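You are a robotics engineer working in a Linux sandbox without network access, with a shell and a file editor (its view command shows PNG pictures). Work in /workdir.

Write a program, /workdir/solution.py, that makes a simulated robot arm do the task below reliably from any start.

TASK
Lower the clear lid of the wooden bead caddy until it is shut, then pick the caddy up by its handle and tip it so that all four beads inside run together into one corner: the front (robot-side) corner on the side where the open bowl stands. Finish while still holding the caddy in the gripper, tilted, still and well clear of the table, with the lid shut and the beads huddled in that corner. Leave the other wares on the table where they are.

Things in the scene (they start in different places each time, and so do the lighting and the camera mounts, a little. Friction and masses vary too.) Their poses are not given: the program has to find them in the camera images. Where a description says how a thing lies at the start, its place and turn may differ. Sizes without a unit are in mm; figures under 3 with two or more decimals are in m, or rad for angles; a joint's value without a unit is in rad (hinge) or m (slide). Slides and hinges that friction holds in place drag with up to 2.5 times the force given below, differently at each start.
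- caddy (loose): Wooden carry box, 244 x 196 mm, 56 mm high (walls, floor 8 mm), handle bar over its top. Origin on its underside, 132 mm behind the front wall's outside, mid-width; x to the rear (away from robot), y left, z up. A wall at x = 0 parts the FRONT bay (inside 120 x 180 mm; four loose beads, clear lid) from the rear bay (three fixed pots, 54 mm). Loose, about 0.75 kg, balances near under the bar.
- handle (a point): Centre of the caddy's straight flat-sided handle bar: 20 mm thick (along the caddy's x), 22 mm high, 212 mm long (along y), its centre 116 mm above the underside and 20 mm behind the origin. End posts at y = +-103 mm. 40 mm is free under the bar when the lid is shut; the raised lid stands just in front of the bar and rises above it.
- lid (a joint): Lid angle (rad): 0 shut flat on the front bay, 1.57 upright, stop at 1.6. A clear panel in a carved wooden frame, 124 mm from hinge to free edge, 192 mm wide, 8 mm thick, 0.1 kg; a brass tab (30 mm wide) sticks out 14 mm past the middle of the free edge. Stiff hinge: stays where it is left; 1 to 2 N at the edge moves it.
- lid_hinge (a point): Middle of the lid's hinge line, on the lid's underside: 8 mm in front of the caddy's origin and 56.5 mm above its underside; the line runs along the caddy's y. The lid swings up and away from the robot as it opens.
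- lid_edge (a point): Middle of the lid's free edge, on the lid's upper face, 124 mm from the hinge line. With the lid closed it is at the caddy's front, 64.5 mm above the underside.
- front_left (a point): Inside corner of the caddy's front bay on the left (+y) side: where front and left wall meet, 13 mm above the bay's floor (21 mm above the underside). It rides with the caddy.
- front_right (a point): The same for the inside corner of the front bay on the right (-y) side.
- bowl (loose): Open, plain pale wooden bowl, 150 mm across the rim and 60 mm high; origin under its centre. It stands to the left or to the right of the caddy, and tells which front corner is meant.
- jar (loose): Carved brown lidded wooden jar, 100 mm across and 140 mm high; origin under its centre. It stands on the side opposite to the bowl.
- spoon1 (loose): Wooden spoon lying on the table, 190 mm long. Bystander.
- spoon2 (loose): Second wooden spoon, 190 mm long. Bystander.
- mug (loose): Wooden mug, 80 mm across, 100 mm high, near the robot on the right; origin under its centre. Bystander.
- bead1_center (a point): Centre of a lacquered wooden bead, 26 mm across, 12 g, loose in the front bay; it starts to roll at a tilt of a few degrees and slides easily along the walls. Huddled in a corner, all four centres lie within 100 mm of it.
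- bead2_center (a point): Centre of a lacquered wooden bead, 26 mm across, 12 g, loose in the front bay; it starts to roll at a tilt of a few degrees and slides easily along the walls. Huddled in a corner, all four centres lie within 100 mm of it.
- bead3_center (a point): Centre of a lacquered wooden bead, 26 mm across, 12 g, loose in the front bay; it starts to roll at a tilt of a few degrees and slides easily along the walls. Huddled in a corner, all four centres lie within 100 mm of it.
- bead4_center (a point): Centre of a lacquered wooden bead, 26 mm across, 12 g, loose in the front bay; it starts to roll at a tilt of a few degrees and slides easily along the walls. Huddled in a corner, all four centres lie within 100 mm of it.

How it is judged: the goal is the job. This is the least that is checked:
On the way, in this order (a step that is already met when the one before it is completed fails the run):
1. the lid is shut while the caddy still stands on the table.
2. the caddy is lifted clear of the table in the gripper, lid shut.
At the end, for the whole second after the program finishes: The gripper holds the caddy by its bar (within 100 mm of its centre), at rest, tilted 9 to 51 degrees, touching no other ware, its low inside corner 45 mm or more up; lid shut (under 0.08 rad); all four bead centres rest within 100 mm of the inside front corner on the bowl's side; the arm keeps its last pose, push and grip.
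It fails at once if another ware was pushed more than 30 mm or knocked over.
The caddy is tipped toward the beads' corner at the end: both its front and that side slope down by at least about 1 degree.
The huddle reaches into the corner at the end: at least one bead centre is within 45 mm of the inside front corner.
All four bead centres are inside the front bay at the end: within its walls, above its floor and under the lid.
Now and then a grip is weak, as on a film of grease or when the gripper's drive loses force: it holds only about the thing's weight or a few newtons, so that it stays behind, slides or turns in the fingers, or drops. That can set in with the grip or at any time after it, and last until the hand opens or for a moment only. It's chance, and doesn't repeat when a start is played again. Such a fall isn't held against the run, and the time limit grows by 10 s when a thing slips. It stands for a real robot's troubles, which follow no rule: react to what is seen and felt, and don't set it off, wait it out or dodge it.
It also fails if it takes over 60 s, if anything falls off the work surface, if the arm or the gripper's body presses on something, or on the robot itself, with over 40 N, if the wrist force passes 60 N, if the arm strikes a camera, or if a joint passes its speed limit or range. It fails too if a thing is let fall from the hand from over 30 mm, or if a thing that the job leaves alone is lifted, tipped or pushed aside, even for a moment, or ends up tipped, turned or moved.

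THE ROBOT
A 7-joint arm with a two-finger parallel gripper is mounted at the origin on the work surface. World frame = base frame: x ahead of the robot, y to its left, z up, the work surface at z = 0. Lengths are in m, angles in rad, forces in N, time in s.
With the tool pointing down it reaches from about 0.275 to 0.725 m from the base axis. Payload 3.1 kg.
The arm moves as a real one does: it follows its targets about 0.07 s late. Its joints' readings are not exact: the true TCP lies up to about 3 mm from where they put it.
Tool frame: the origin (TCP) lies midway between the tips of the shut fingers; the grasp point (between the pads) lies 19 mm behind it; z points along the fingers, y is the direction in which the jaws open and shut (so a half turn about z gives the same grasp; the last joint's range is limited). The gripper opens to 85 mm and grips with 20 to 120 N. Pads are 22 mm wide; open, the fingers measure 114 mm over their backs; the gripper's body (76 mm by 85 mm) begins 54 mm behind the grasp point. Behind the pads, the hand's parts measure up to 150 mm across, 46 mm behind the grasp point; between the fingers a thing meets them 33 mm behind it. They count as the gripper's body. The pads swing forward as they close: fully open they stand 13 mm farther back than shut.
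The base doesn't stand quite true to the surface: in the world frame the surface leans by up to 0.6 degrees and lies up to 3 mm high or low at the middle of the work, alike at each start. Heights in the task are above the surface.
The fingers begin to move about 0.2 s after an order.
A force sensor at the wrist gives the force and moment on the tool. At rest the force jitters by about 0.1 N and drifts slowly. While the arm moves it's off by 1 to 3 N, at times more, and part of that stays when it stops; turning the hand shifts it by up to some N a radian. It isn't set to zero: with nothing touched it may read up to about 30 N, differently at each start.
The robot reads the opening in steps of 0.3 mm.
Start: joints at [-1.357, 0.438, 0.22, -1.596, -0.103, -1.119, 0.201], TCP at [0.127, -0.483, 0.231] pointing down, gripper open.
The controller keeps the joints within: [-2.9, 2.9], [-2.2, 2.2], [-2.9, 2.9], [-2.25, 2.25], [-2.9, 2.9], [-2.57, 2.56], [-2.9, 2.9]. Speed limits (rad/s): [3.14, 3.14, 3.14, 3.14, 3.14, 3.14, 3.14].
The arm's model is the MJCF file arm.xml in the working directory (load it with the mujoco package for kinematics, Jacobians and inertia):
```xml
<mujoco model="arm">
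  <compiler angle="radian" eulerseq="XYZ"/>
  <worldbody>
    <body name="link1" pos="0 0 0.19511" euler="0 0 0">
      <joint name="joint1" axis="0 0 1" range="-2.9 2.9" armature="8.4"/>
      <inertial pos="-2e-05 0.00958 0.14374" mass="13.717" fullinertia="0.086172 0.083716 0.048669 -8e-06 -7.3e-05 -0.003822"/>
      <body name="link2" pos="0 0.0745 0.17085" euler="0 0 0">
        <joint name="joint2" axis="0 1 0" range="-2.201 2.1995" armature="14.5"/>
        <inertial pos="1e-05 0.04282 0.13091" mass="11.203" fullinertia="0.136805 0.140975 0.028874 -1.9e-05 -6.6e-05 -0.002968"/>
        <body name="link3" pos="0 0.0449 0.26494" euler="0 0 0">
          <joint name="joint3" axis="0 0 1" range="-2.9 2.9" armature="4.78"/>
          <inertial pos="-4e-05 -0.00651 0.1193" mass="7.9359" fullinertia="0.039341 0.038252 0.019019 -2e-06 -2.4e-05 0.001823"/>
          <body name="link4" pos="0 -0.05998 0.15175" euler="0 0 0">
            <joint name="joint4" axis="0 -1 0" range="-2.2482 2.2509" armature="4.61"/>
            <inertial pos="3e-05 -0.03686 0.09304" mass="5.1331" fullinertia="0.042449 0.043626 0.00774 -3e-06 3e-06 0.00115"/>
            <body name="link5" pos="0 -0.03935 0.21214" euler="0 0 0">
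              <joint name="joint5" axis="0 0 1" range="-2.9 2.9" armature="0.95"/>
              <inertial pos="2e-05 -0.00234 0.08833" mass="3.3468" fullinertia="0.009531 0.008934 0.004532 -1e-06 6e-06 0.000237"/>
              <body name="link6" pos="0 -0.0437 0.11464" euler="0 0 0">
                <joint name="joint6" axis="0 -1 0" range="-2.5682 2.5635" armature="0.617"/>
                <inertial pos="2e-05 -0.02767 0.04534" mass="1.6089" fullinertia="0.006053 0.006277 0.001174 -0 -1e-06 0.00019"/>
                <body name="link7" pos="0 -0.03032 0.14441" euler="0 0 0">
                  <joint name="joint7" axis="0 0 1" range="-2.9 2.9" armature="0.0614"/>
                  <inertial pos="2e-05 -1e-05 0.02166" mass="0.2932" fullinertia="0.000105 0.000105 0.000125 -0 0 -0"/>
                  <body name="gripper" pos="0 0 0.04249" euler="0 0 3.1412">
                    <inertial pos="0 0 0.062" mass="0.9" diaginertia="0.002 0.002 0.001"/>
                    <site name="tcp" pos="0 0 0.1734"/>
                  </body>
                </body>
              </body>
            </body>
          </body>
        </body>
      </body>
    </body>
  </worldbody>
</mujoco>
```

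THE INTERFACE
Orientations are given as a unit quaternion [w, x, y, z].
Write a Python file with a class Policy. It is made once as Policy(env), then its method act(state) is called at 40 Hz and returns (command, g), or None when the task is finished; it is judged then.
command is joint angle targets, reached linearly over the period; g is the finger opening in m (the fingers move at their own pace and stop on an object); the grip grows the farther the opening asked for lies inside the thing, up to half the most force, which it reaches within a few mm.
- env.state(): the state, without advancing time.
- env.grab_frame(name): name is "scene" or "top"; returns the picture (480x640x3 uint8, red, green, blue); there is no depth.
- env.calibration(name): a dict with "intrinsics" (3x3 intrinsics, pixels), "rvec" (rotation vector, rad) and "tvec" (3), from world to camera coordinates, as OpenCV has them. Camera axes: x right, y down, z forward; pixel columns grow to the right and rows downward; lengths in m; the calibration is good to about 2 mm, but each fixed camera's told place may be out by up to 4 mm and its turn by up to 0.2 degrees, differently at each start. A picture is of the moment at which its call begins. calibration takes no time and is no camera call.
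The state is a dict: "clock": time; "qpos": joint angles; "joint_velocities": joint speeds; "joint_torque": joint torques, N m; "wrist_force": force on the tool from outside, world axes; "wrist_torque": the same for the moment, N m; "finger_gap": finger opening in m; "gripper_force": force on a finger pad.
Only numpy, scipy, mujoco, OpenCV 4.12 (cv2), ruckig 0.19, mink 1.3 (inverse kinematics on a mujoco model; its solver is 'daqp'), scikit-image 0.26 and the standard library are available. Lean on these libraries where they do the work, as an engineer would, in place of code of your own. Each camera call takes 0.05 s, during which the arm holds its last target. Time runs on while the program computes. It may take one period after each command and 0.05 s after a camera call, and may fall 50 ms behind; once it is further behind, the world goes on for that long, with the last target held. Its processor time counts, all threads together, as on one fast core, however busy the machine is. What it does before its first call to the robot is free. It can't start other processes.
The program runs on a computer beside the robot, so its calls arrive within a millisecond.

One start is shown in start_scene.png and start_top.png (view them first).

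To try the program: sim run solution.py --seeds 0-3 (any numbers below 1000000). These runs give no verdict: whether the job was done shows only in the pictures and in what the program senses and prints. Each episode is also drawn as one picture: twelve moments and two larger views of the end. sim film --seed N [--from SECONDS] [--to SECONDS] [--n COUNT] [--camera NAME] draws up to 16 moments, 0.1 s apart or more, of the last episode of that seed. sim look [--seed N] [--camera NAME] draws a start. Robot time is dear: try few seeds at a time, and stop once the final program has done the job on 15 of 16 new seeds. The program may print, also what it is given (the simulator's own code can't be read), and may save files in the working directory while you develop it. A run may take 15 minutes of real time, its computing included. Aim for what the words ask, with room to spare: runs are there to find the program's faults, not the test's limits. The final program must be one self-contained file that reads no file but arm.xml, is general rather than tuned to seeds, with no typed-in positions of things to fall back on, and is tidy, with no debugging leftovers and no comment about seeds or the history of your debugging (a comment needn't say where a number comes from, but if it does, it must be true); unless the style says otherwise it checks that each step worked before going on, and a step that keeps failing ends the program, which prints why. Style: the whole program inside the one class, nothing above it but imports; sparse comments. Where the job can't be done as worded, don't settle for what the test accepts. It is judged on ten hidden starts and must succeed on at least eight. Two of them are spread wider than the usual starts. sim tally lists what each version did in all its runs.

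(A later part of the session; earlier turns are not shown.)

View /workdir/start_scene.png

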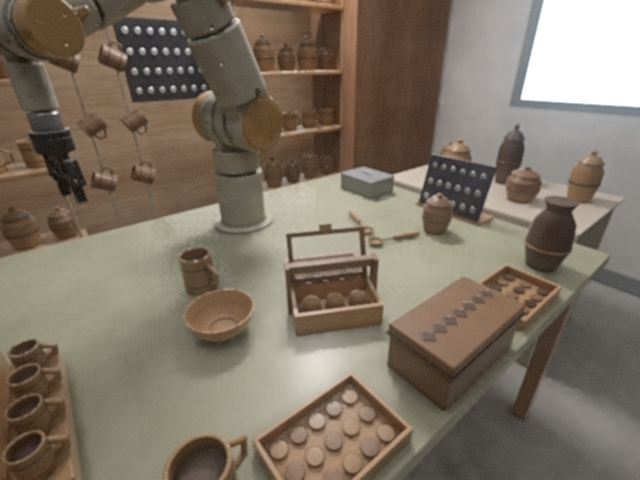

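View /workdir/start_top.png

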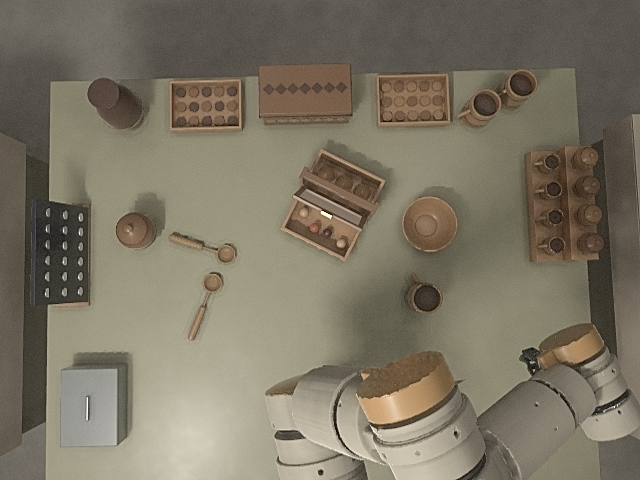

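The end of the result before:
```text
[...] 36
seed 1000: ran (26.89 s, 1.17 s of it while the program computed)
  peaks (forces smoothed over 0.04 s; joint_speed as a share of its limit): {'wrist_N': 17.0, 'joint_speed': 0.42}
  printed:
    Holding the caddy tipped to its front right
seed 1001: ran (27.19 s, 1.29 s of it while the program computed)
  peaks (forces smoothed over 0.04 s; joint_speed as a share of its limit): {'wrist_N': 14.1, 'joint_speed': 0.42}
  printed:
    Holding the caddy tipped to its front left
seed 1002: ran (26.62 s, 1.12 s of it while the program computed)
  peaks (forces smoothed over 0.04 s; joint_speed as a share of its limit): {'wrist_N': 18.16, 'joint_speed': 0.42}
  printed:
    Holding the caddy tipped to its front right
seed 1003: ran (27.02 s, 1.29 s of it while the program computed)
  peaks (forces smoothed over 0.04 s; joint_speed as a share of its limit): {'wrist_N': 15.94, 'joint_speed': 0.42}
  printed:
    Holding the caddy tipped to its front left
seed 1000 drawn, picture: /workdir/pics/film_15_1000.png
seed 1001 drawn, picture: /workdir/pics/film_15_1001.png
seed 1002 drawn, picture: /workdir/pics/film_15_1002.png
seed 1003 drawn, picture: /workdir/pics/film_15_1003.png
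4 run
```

```bash
cd /workdir; cat > ver.py <<'E'
import sys,glob,subprocess,cv2,numpy as np,os
cols=[]
for s in sys.argv[1:]:
    f=cv2.imread(max(glob.glob(f'pics/film_*_{s}.png'),key=os.path.getmtime))
    p=subprocess.run(['sim','look','--seed',s,'--camera','top'],capture_output=True,text=True).stdout.split()[-1]
    a=cv2.resize(cv2.imread(p),(600,450),interpolation=cv2.INTER_AREA);b=f[675:1125,:600]
    red=lambda i:np.clip(np.log((cv2.GaussianBlur(i.astype(np.float32),(0,0),.6)[...,2]+8)/(cv2.GaussianBlur(i.astype(np.float32),(0,0),.6)[...,1]+8))*1300,0,255).astype(np.uint8)
    d=np.dstack([red(b),red(b),red(a)])[60:360,60:540]
    z=cv2.resize(b[110:270,200:400],(480,384),interpolation=cv2.INTER_CUBIC);z=cv2.convertScaleAbs(z,alpha=1.8,beta=-90)
    cv2.putText(d,s,(5,290),0,.7,(0,255,0),2)
    cols.append(np.vstack([d,z,cv2.resize(f[790:1060,780:1120],(480,381))]))
cv2.imwrite('m.png',np.hstack(cols))
E
python ver.py 1000 1001 1002 1003
```

View /workdir/m.png

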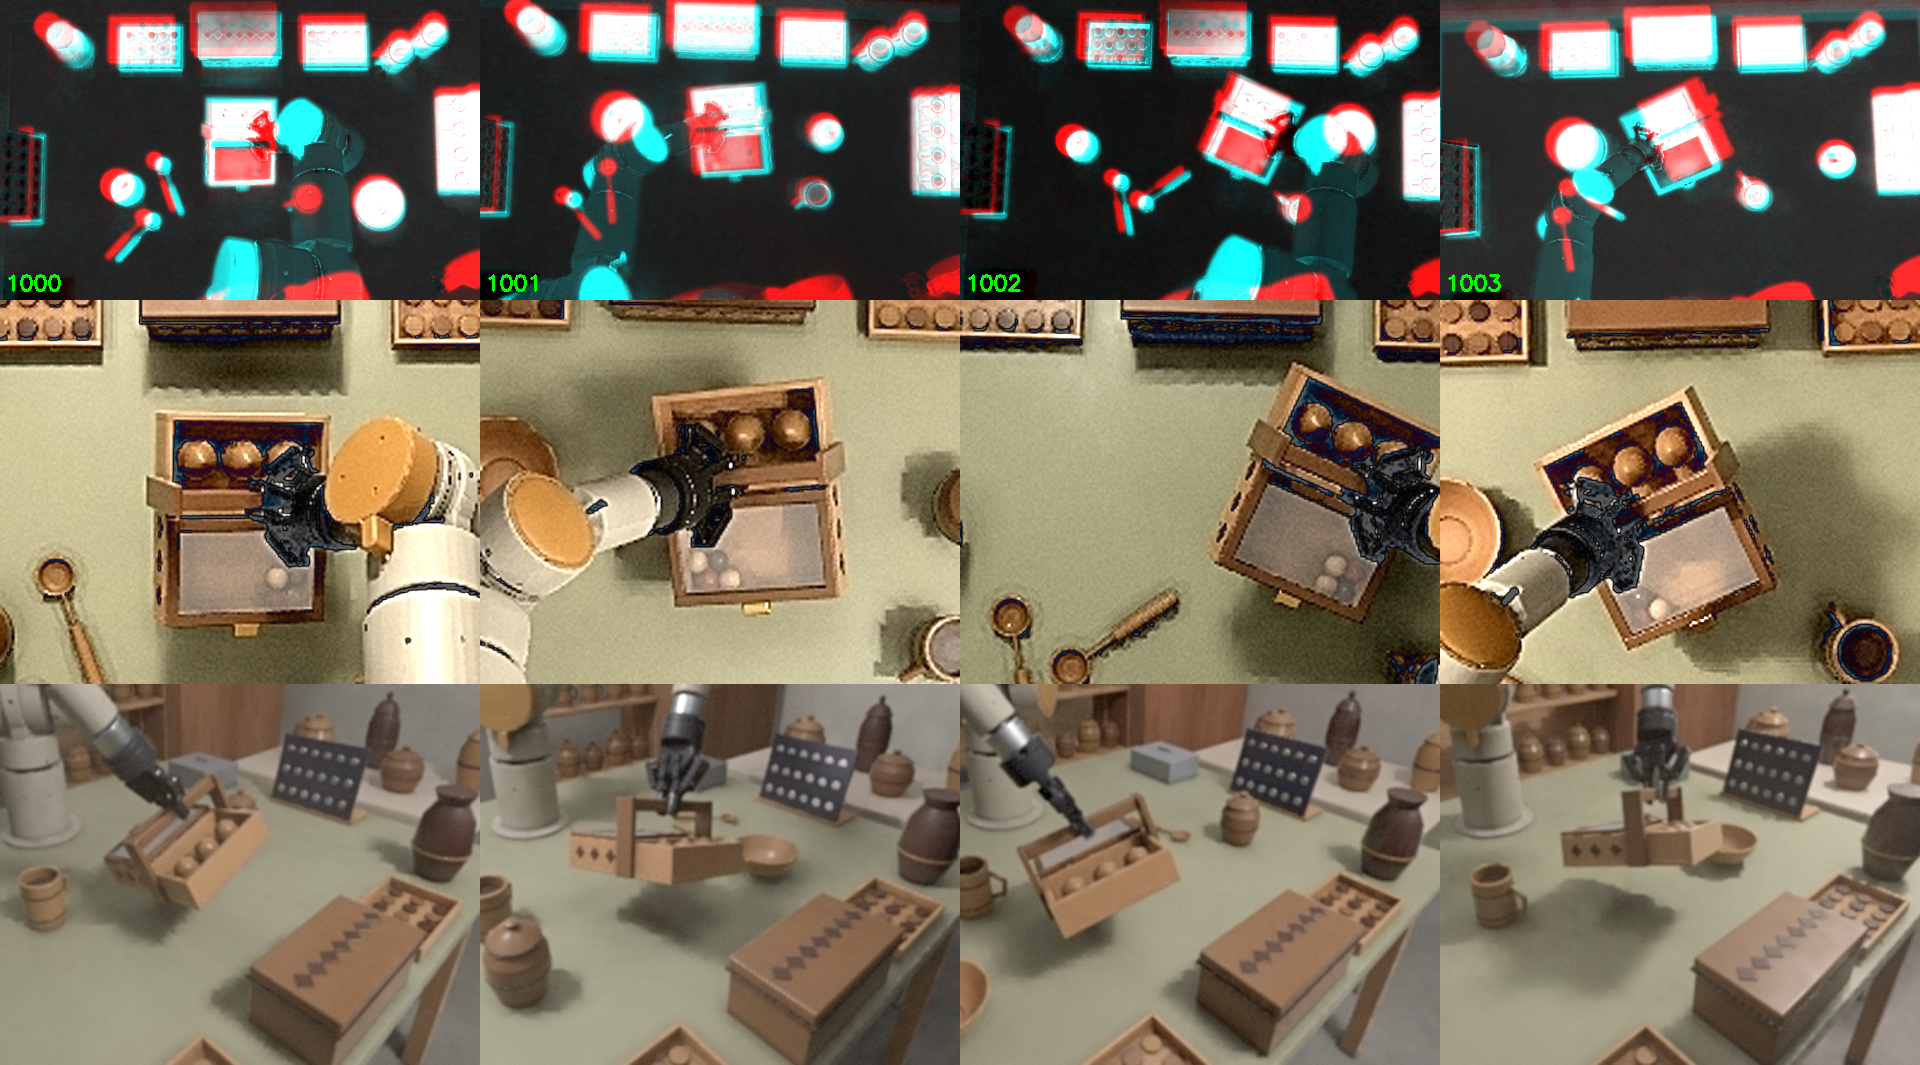

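```bash
cd /workdir; python - <<'E'
s=open('ver.py').read()
s=s.replace("    d=np.dstack([red(b),red(b),red(a)])","""    W=np.eye(2,3,dtype=np.float32);M=np.zeros((450,600),np.uint8);M[40:135,60:560]=1;M[130:290,490:560]=1;M[150:300,30:90]=1
    for k in(21,5): W=cv2.findTransformECC(red(a),red(b),W,cv2.MOTION_AFFINE,(3,200,1e-6),M,k)[1]
    a=cv2.warpAffine(a,W,(600,450))
    d=np.dstack([red(b),red(b),red(a)])""").replace("z=cv2.convertScaleAbs(z,alpha=1.8,beta=-90)","z=np.clip(z*1.8-90,0,255).astype(np.uint8)").replace("b[110:270,200:400]","b[120:280,200:400]")
open('ver.py','w').write(s)
E
python ver.py 1000 1001 1002 1003; python -c "
import cv2;cv2.imwrite('m2.png',cv2.imread('m.png')[:300])"; sim run solution.py --seeds 1004-1007;  python ver.py 1004 1005 1006 1007
```

View /workdir/m2.png

View /workdir/m.png

```text
seed 1004: ran (27.2 s, 1.0 s of it while the program computed)
  peaks (forces smoothed over 0.04 s; joint_speed as a share of its limit): {'wrist_N': 18.69, 'joint_speed': 0.42}
  printed:
    Holding the caddy tipped to its front right
seed 1005: ran (27.13 s, 1.18 s of it while the program computed)
  peaks (forces smoothed over 0.04 s; joint_speed as a share of its limit): {'wrist_N': 16.96, 'joint_speed': 0.42}
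  printed:
    Holding the caddy tipped to its front left
seed 1006: ran (26.65 s, 0.92 s of it while the program computed)
  peaks (forces smoothed over 0.04 s; joint_speed as a share of its limit): {'wrist_N': 15.99, 'joint_speed': 0.42}
  printed:
    Holding the caddy tipped to its front right
seed 1007: ran (27.88 s, 1.43 s of it while the program computed)
  peaks (forces smoothed over 0.04 s; joint_speed as a share of its limit): {'wrist_N': 15.42, 'joint_speed': 0.42}
  printed:
    Holding the caddy tipped to its front left
seed 1004 drawn, picture: /workdir/pics/film_19_1004.png
seed 1005 drawn, picture: /workdir/pics/film_19_1005.png
seed 1006 drawn, picture: /workdir/pics/film_19_1006.png
seed 1007 drawn, picture: /workdir/pics/film_19_1007.png
4 run
```

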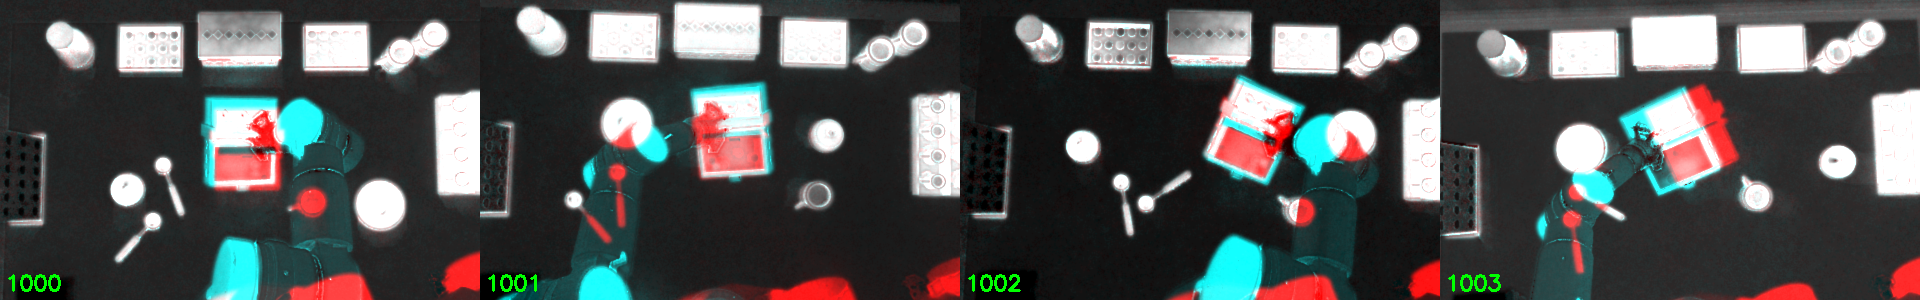

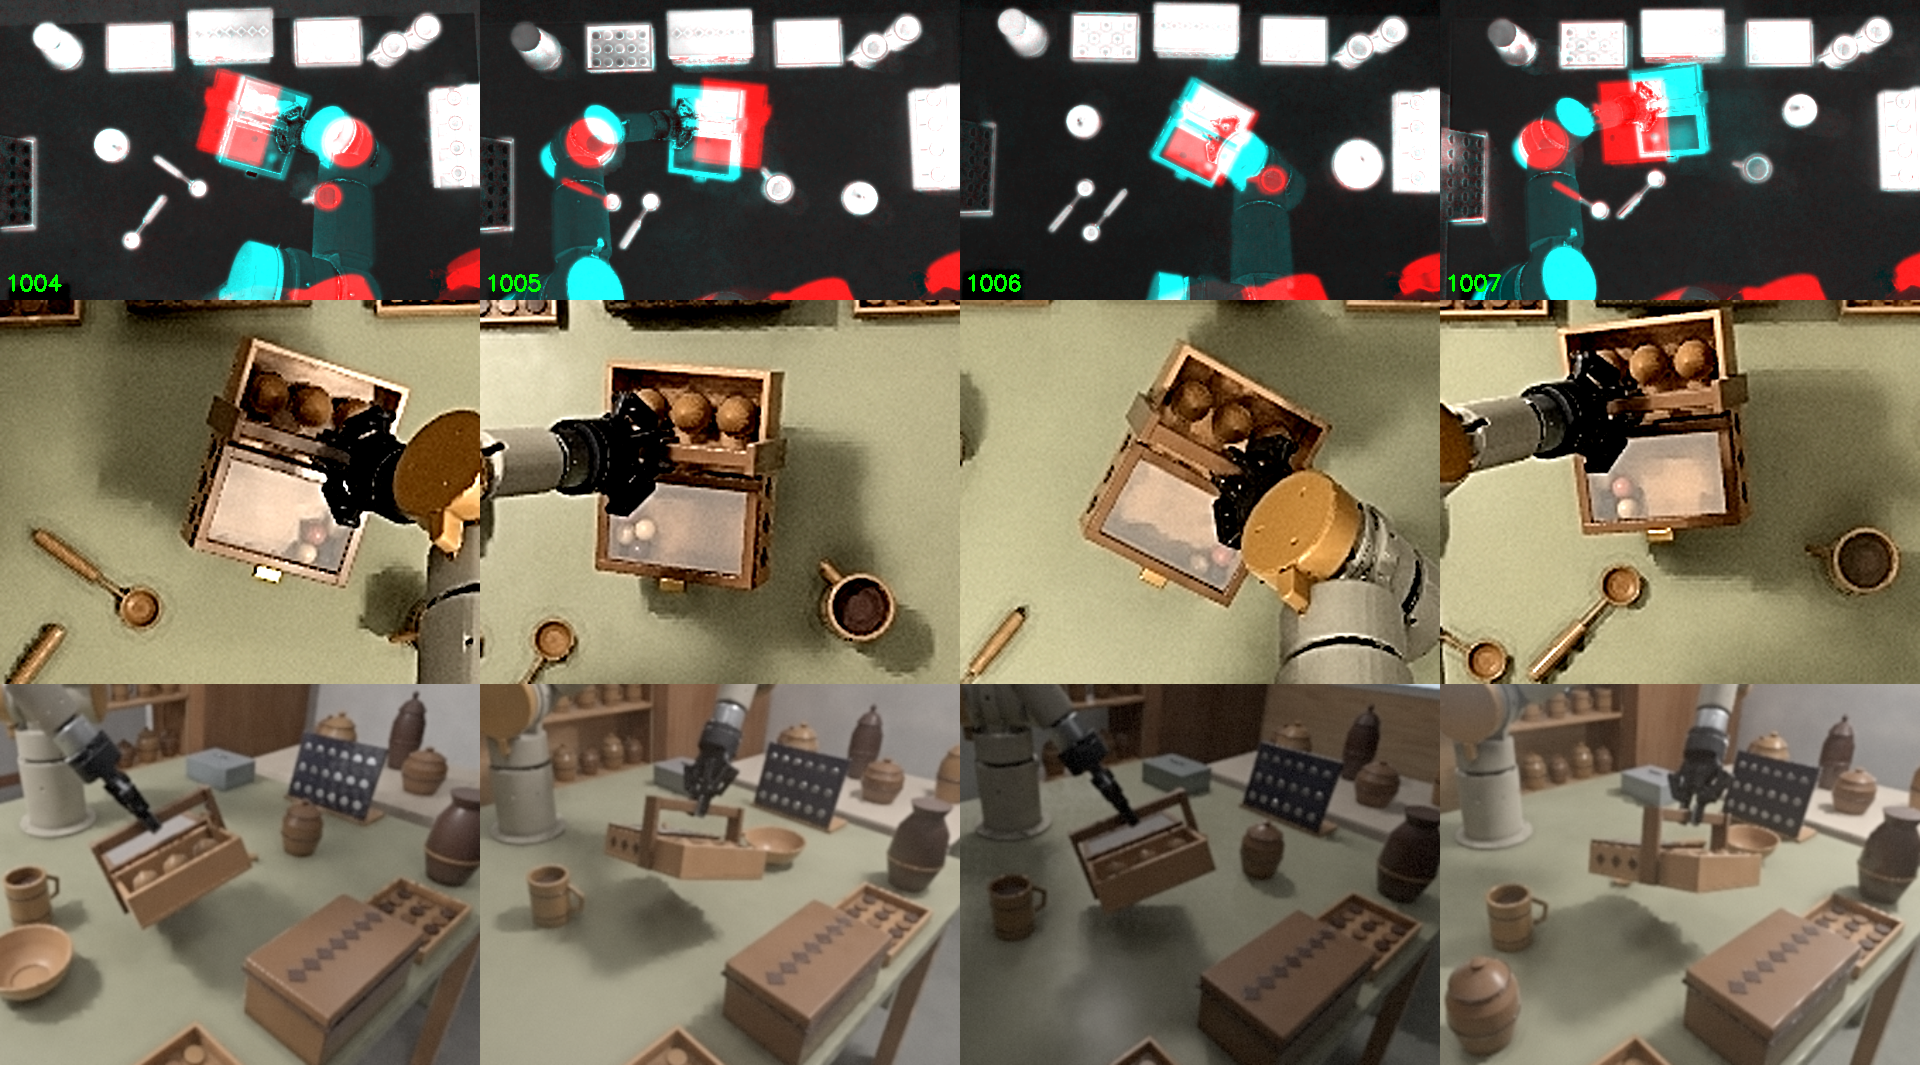

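```bash
cd /workdir; sim run solution.py --seeds 1008-1011 | grep -v drawn;  python ver.py 1008 1009 1010 1011
```

View /workdir/m.png

```text
seed 1008: ran (26.92 s, 1.12 s of it while the program computed)
  peaks (forces smoothed over 0.04 s; joint_speed as a share of its limit): {'wrist_N': 14.48, 'joint_speed': 0.42}
  printed:
    Holding the caddy tipped to its front right
seed 1009: ran (26.98 s, 0.98 s of it while the program computed)
  peaks (forces smoothed over 0.04 s; joint_speed as a share of its limit): {'wrist_N': 14.9, 'joint_speed': 0.42}
  printed:
    Holding the caddy tipped to its front right
seed 1010: ran (26.72 s, 1.02 s of it while the program computed)
  peaks (forces smoothed over 0.04 s; joint_speed as a share of its limit): {'wrist_N': 14.66, 'joint_speed': 0.42}
  printed:
    Holding the caddy tipped to its front right
seed 1011: ran (26.47 s, 0.92 s of it while the program computed)
  peaks (forces smoothed over 0.04 s; joint_speed as a share of its limit): {'wrist_N': 16.05, 'joint_speed': 0.42}
  printed:
    Holding the caddy tipped to its front right
4 run
```

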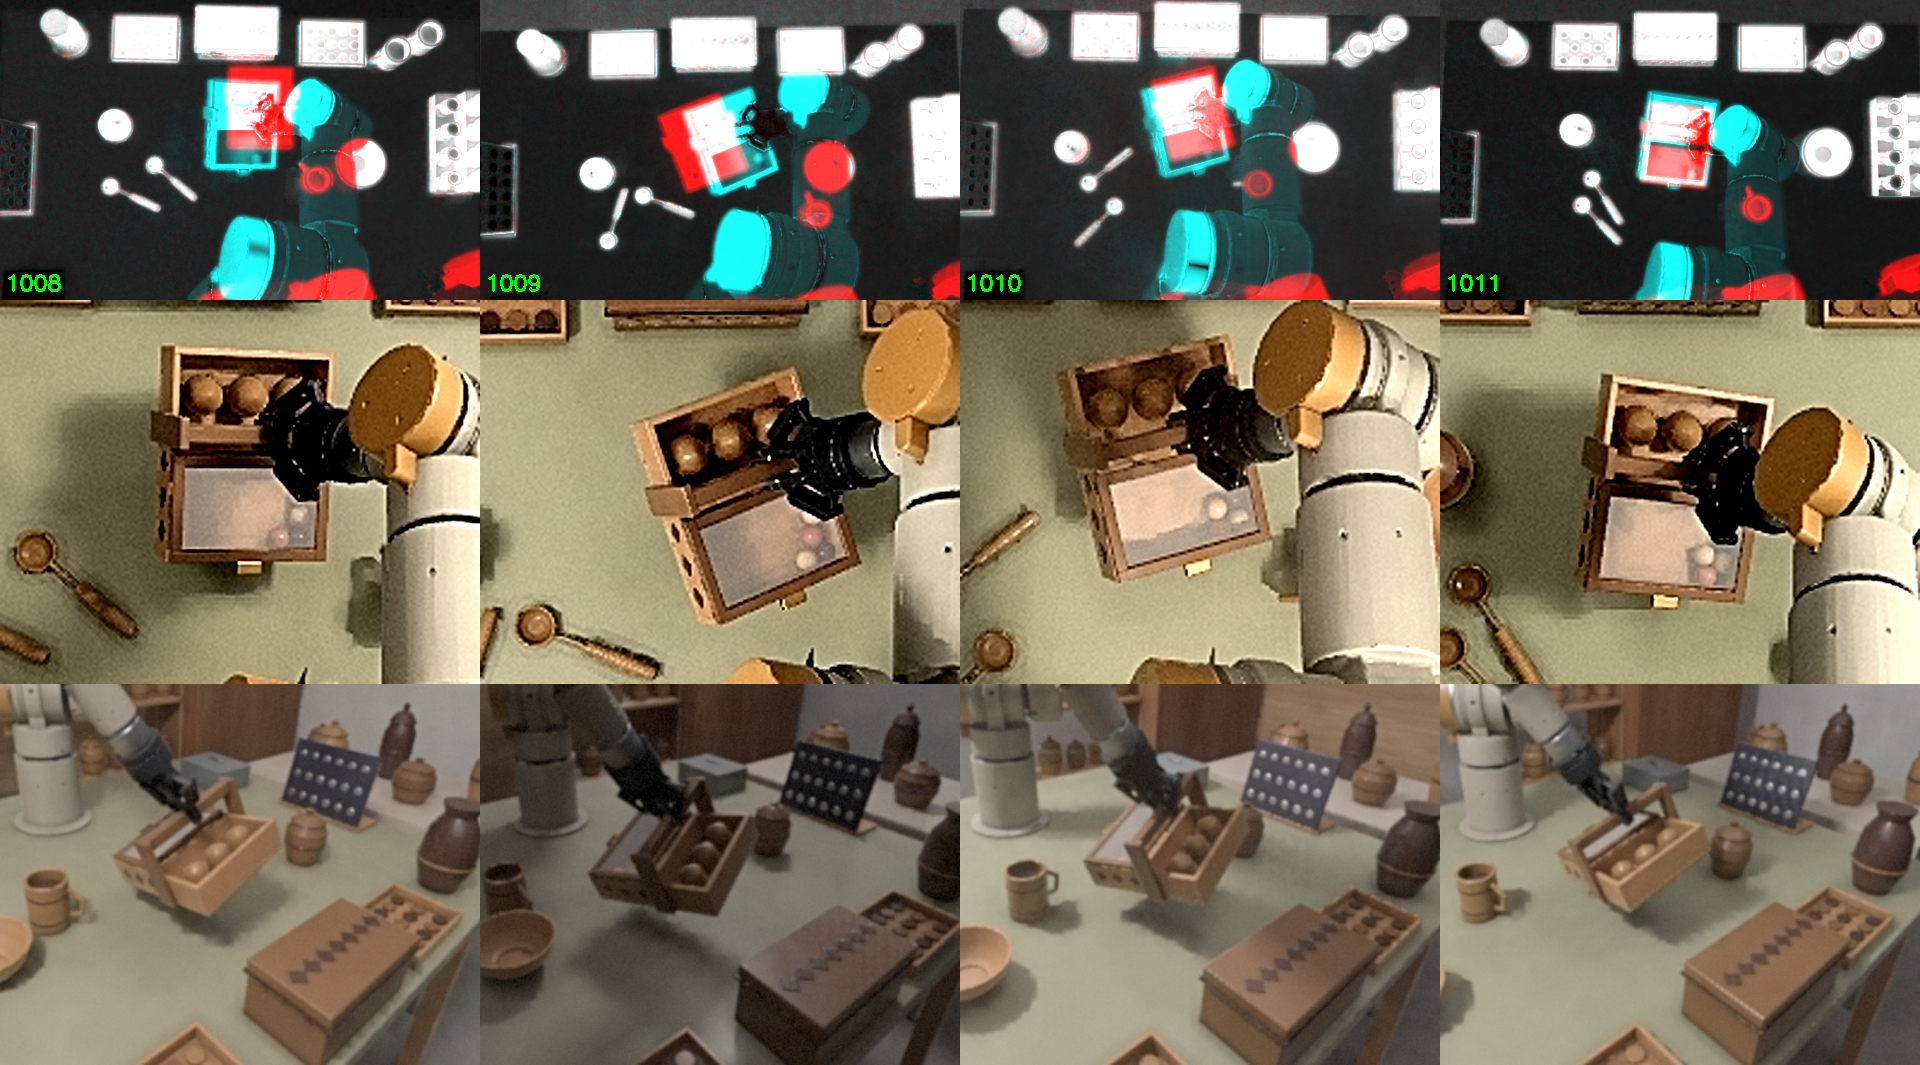

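```bash
cd /workdir; sim run solution.py --seeds 1012-1015 | grep -v drawn;  python ver.py 1012 1013 1014 1015; sim tally
```

View /workdir/m.png

```text
seed 1012: ran (26.95 s, 1.0 s of it while the program computed)
  peaks (forces smoothed over 0.04 s; joint_speed as a share of its limit): {'wrist_N': 15.37, 'joint_speed': 0.42}
  printed:
    Holding the caddy tipped to its front left
seed 1013: ran (26.86 s, 1.18 s of it while the program computed)
  peaks (forces smoothed over 0.04 s; joint_speed as a share of its limit): {'wrist_N': 15.3, 'joint_speed': 0.42}
  printed:
    Holding the caddy tipped to its front right
seed 1014: ran (26.74 s, 1.39 s of it while the program computed)
  peaks (forces smoothed over 0.04 s; joint_speed as a share of its limit): {'wrist_N': 16.11, 'joint_speed': 0.42}
  printed:
    Holding the caddy tipped to its front right
seed 1015: ran (27.11 s, 0.98 s of it while the program computed)
  peaks (forces smoothed over 0.04 s; joint_speed as a share of its limit): {'wrist_N': 16.21, 'joint_speed': 0.42}
  printed:
    Holding the caddy tipped to its front right
4 run
version 1, cap.py: 3 runs, on seeds 0-2; peak wrist force 0 N, highest fall 0 mm, largest shift of a thing to be left alone 0 mm
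version 2, dev.py: 2 runs, on seeds 0-1; peak wrist force 23 N, highest fall 5 mm, largest shift of a thing to be left alone 0 mm
version 3, dev.py: 4 runs, on seeds 2-5; peak wrist force 18 N, highest fall 8 mm, largest shift of a thing to be left alone 0 mm
version 4, dev2.py: 2 runs, on seeds 7-8; peak wrist force 16 N, highest fall 5 mm, largest shift of a thing to be left alone 0 mm
version 5, solution.py as it stands: 16 runs, on seeds 1000-1015; peak wrist force 19 N, highest fall 8 mm, largest shift of a thing to be left alone 0 mm
```

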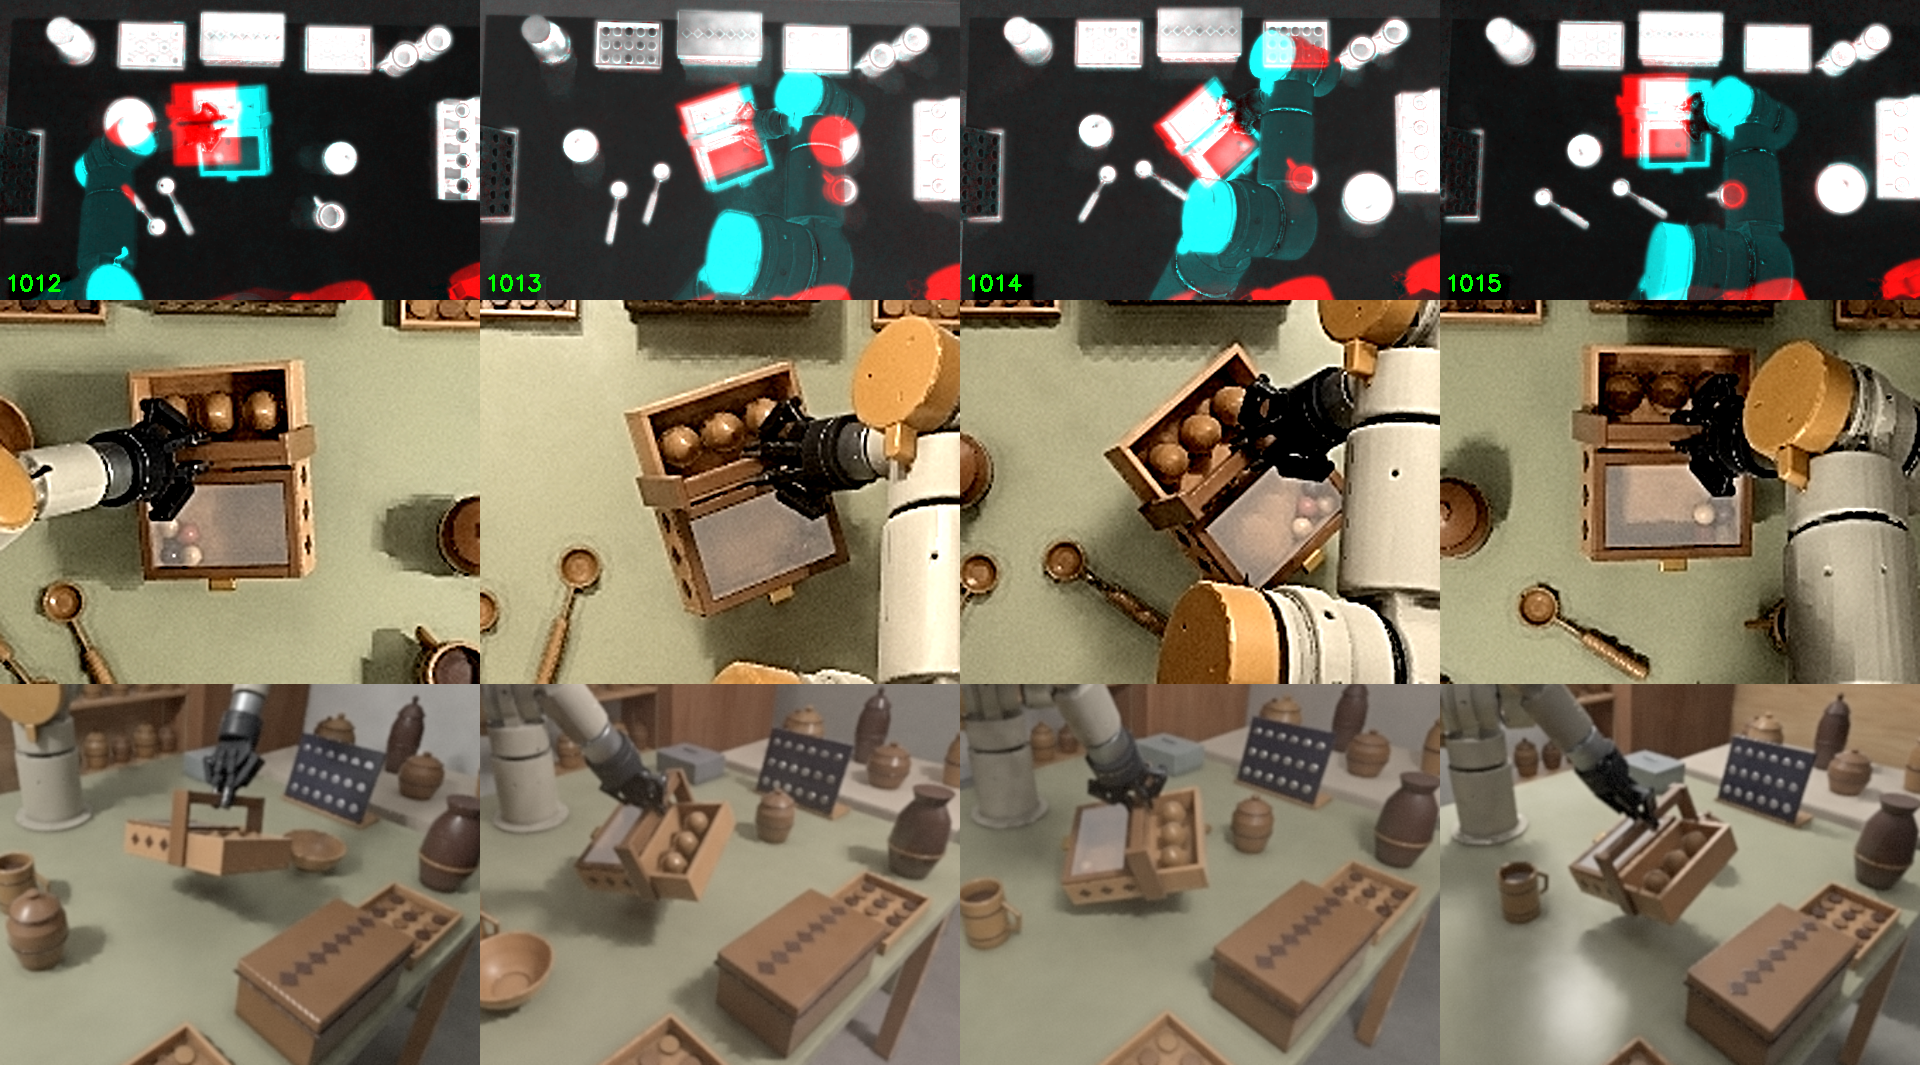

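```bash
cd /workdir; sim film --seed 1013 --from 25.2 --to 26.8 --n 4 --camera top; python - <<'E'
import cv2,glob,numpy as np,os
f=cv2.imread(glob.glob('pics/film_*_1013.png')[0]) if 0 else cv2.imread(min(glob.glob('pics/film_*_1013.png'),key=os.path.getmtime))
z=cv2.GaussianBlur(f[675+180:675+255,275:365].astype(np.float32),(0,0),.8)
z=cv2.resize(z,None,fx=9,fy=9,interpolation=cv2.INTER_CUBIC);m=np.median(z[300:420,300:560].reshape(-1,3),0)
cv2.imwrite('m.png',np.clip((z-m)*7+128,0,255).astype(np.uint8))
E
grep -n "print\|seed" solution.py; mkdir -p scratch; mv cap.py z.py k.py t[0-9].py dry*.py dev*.py dbg.py pl.py vis.py ver.py beads.py wrap.txt force.txt m2.png data scratch/; ls
```

View /workdir/m.png

```text
picture: /workdir/pics/part_0_1013.png
64:            print(f"Giving up: {error}")
360:        seed = np.array([azimuth, 0.6, 0, -1.3, 0, -1.2, (azimuth - twist + np.pi) % (2 * np.pi) - np.pi])
361:        return self.solve(pose, np.clip(seed, *self.model.jnt_range.T), iterations=30)
567:            print("A bead seems to be out of the corner")
615:                    print("Holding the caddy tipped to its front", "left" if self.side > 0 else "right")
623:            print(f"{self.state['clock']:.1f} s: {trouble}")
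arm.xml
m.png
pics
scratch
solution.py
start_scene.png
start_top.png
```

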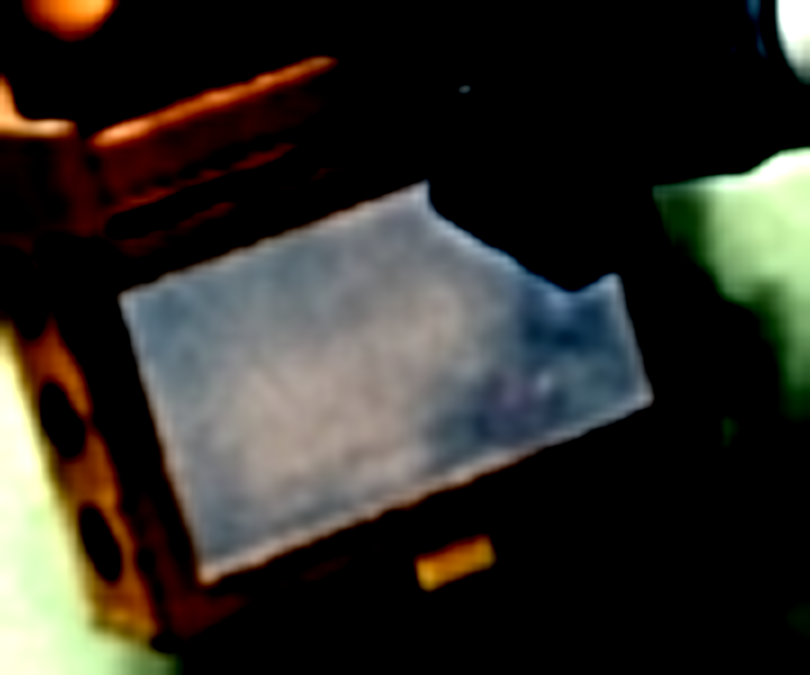

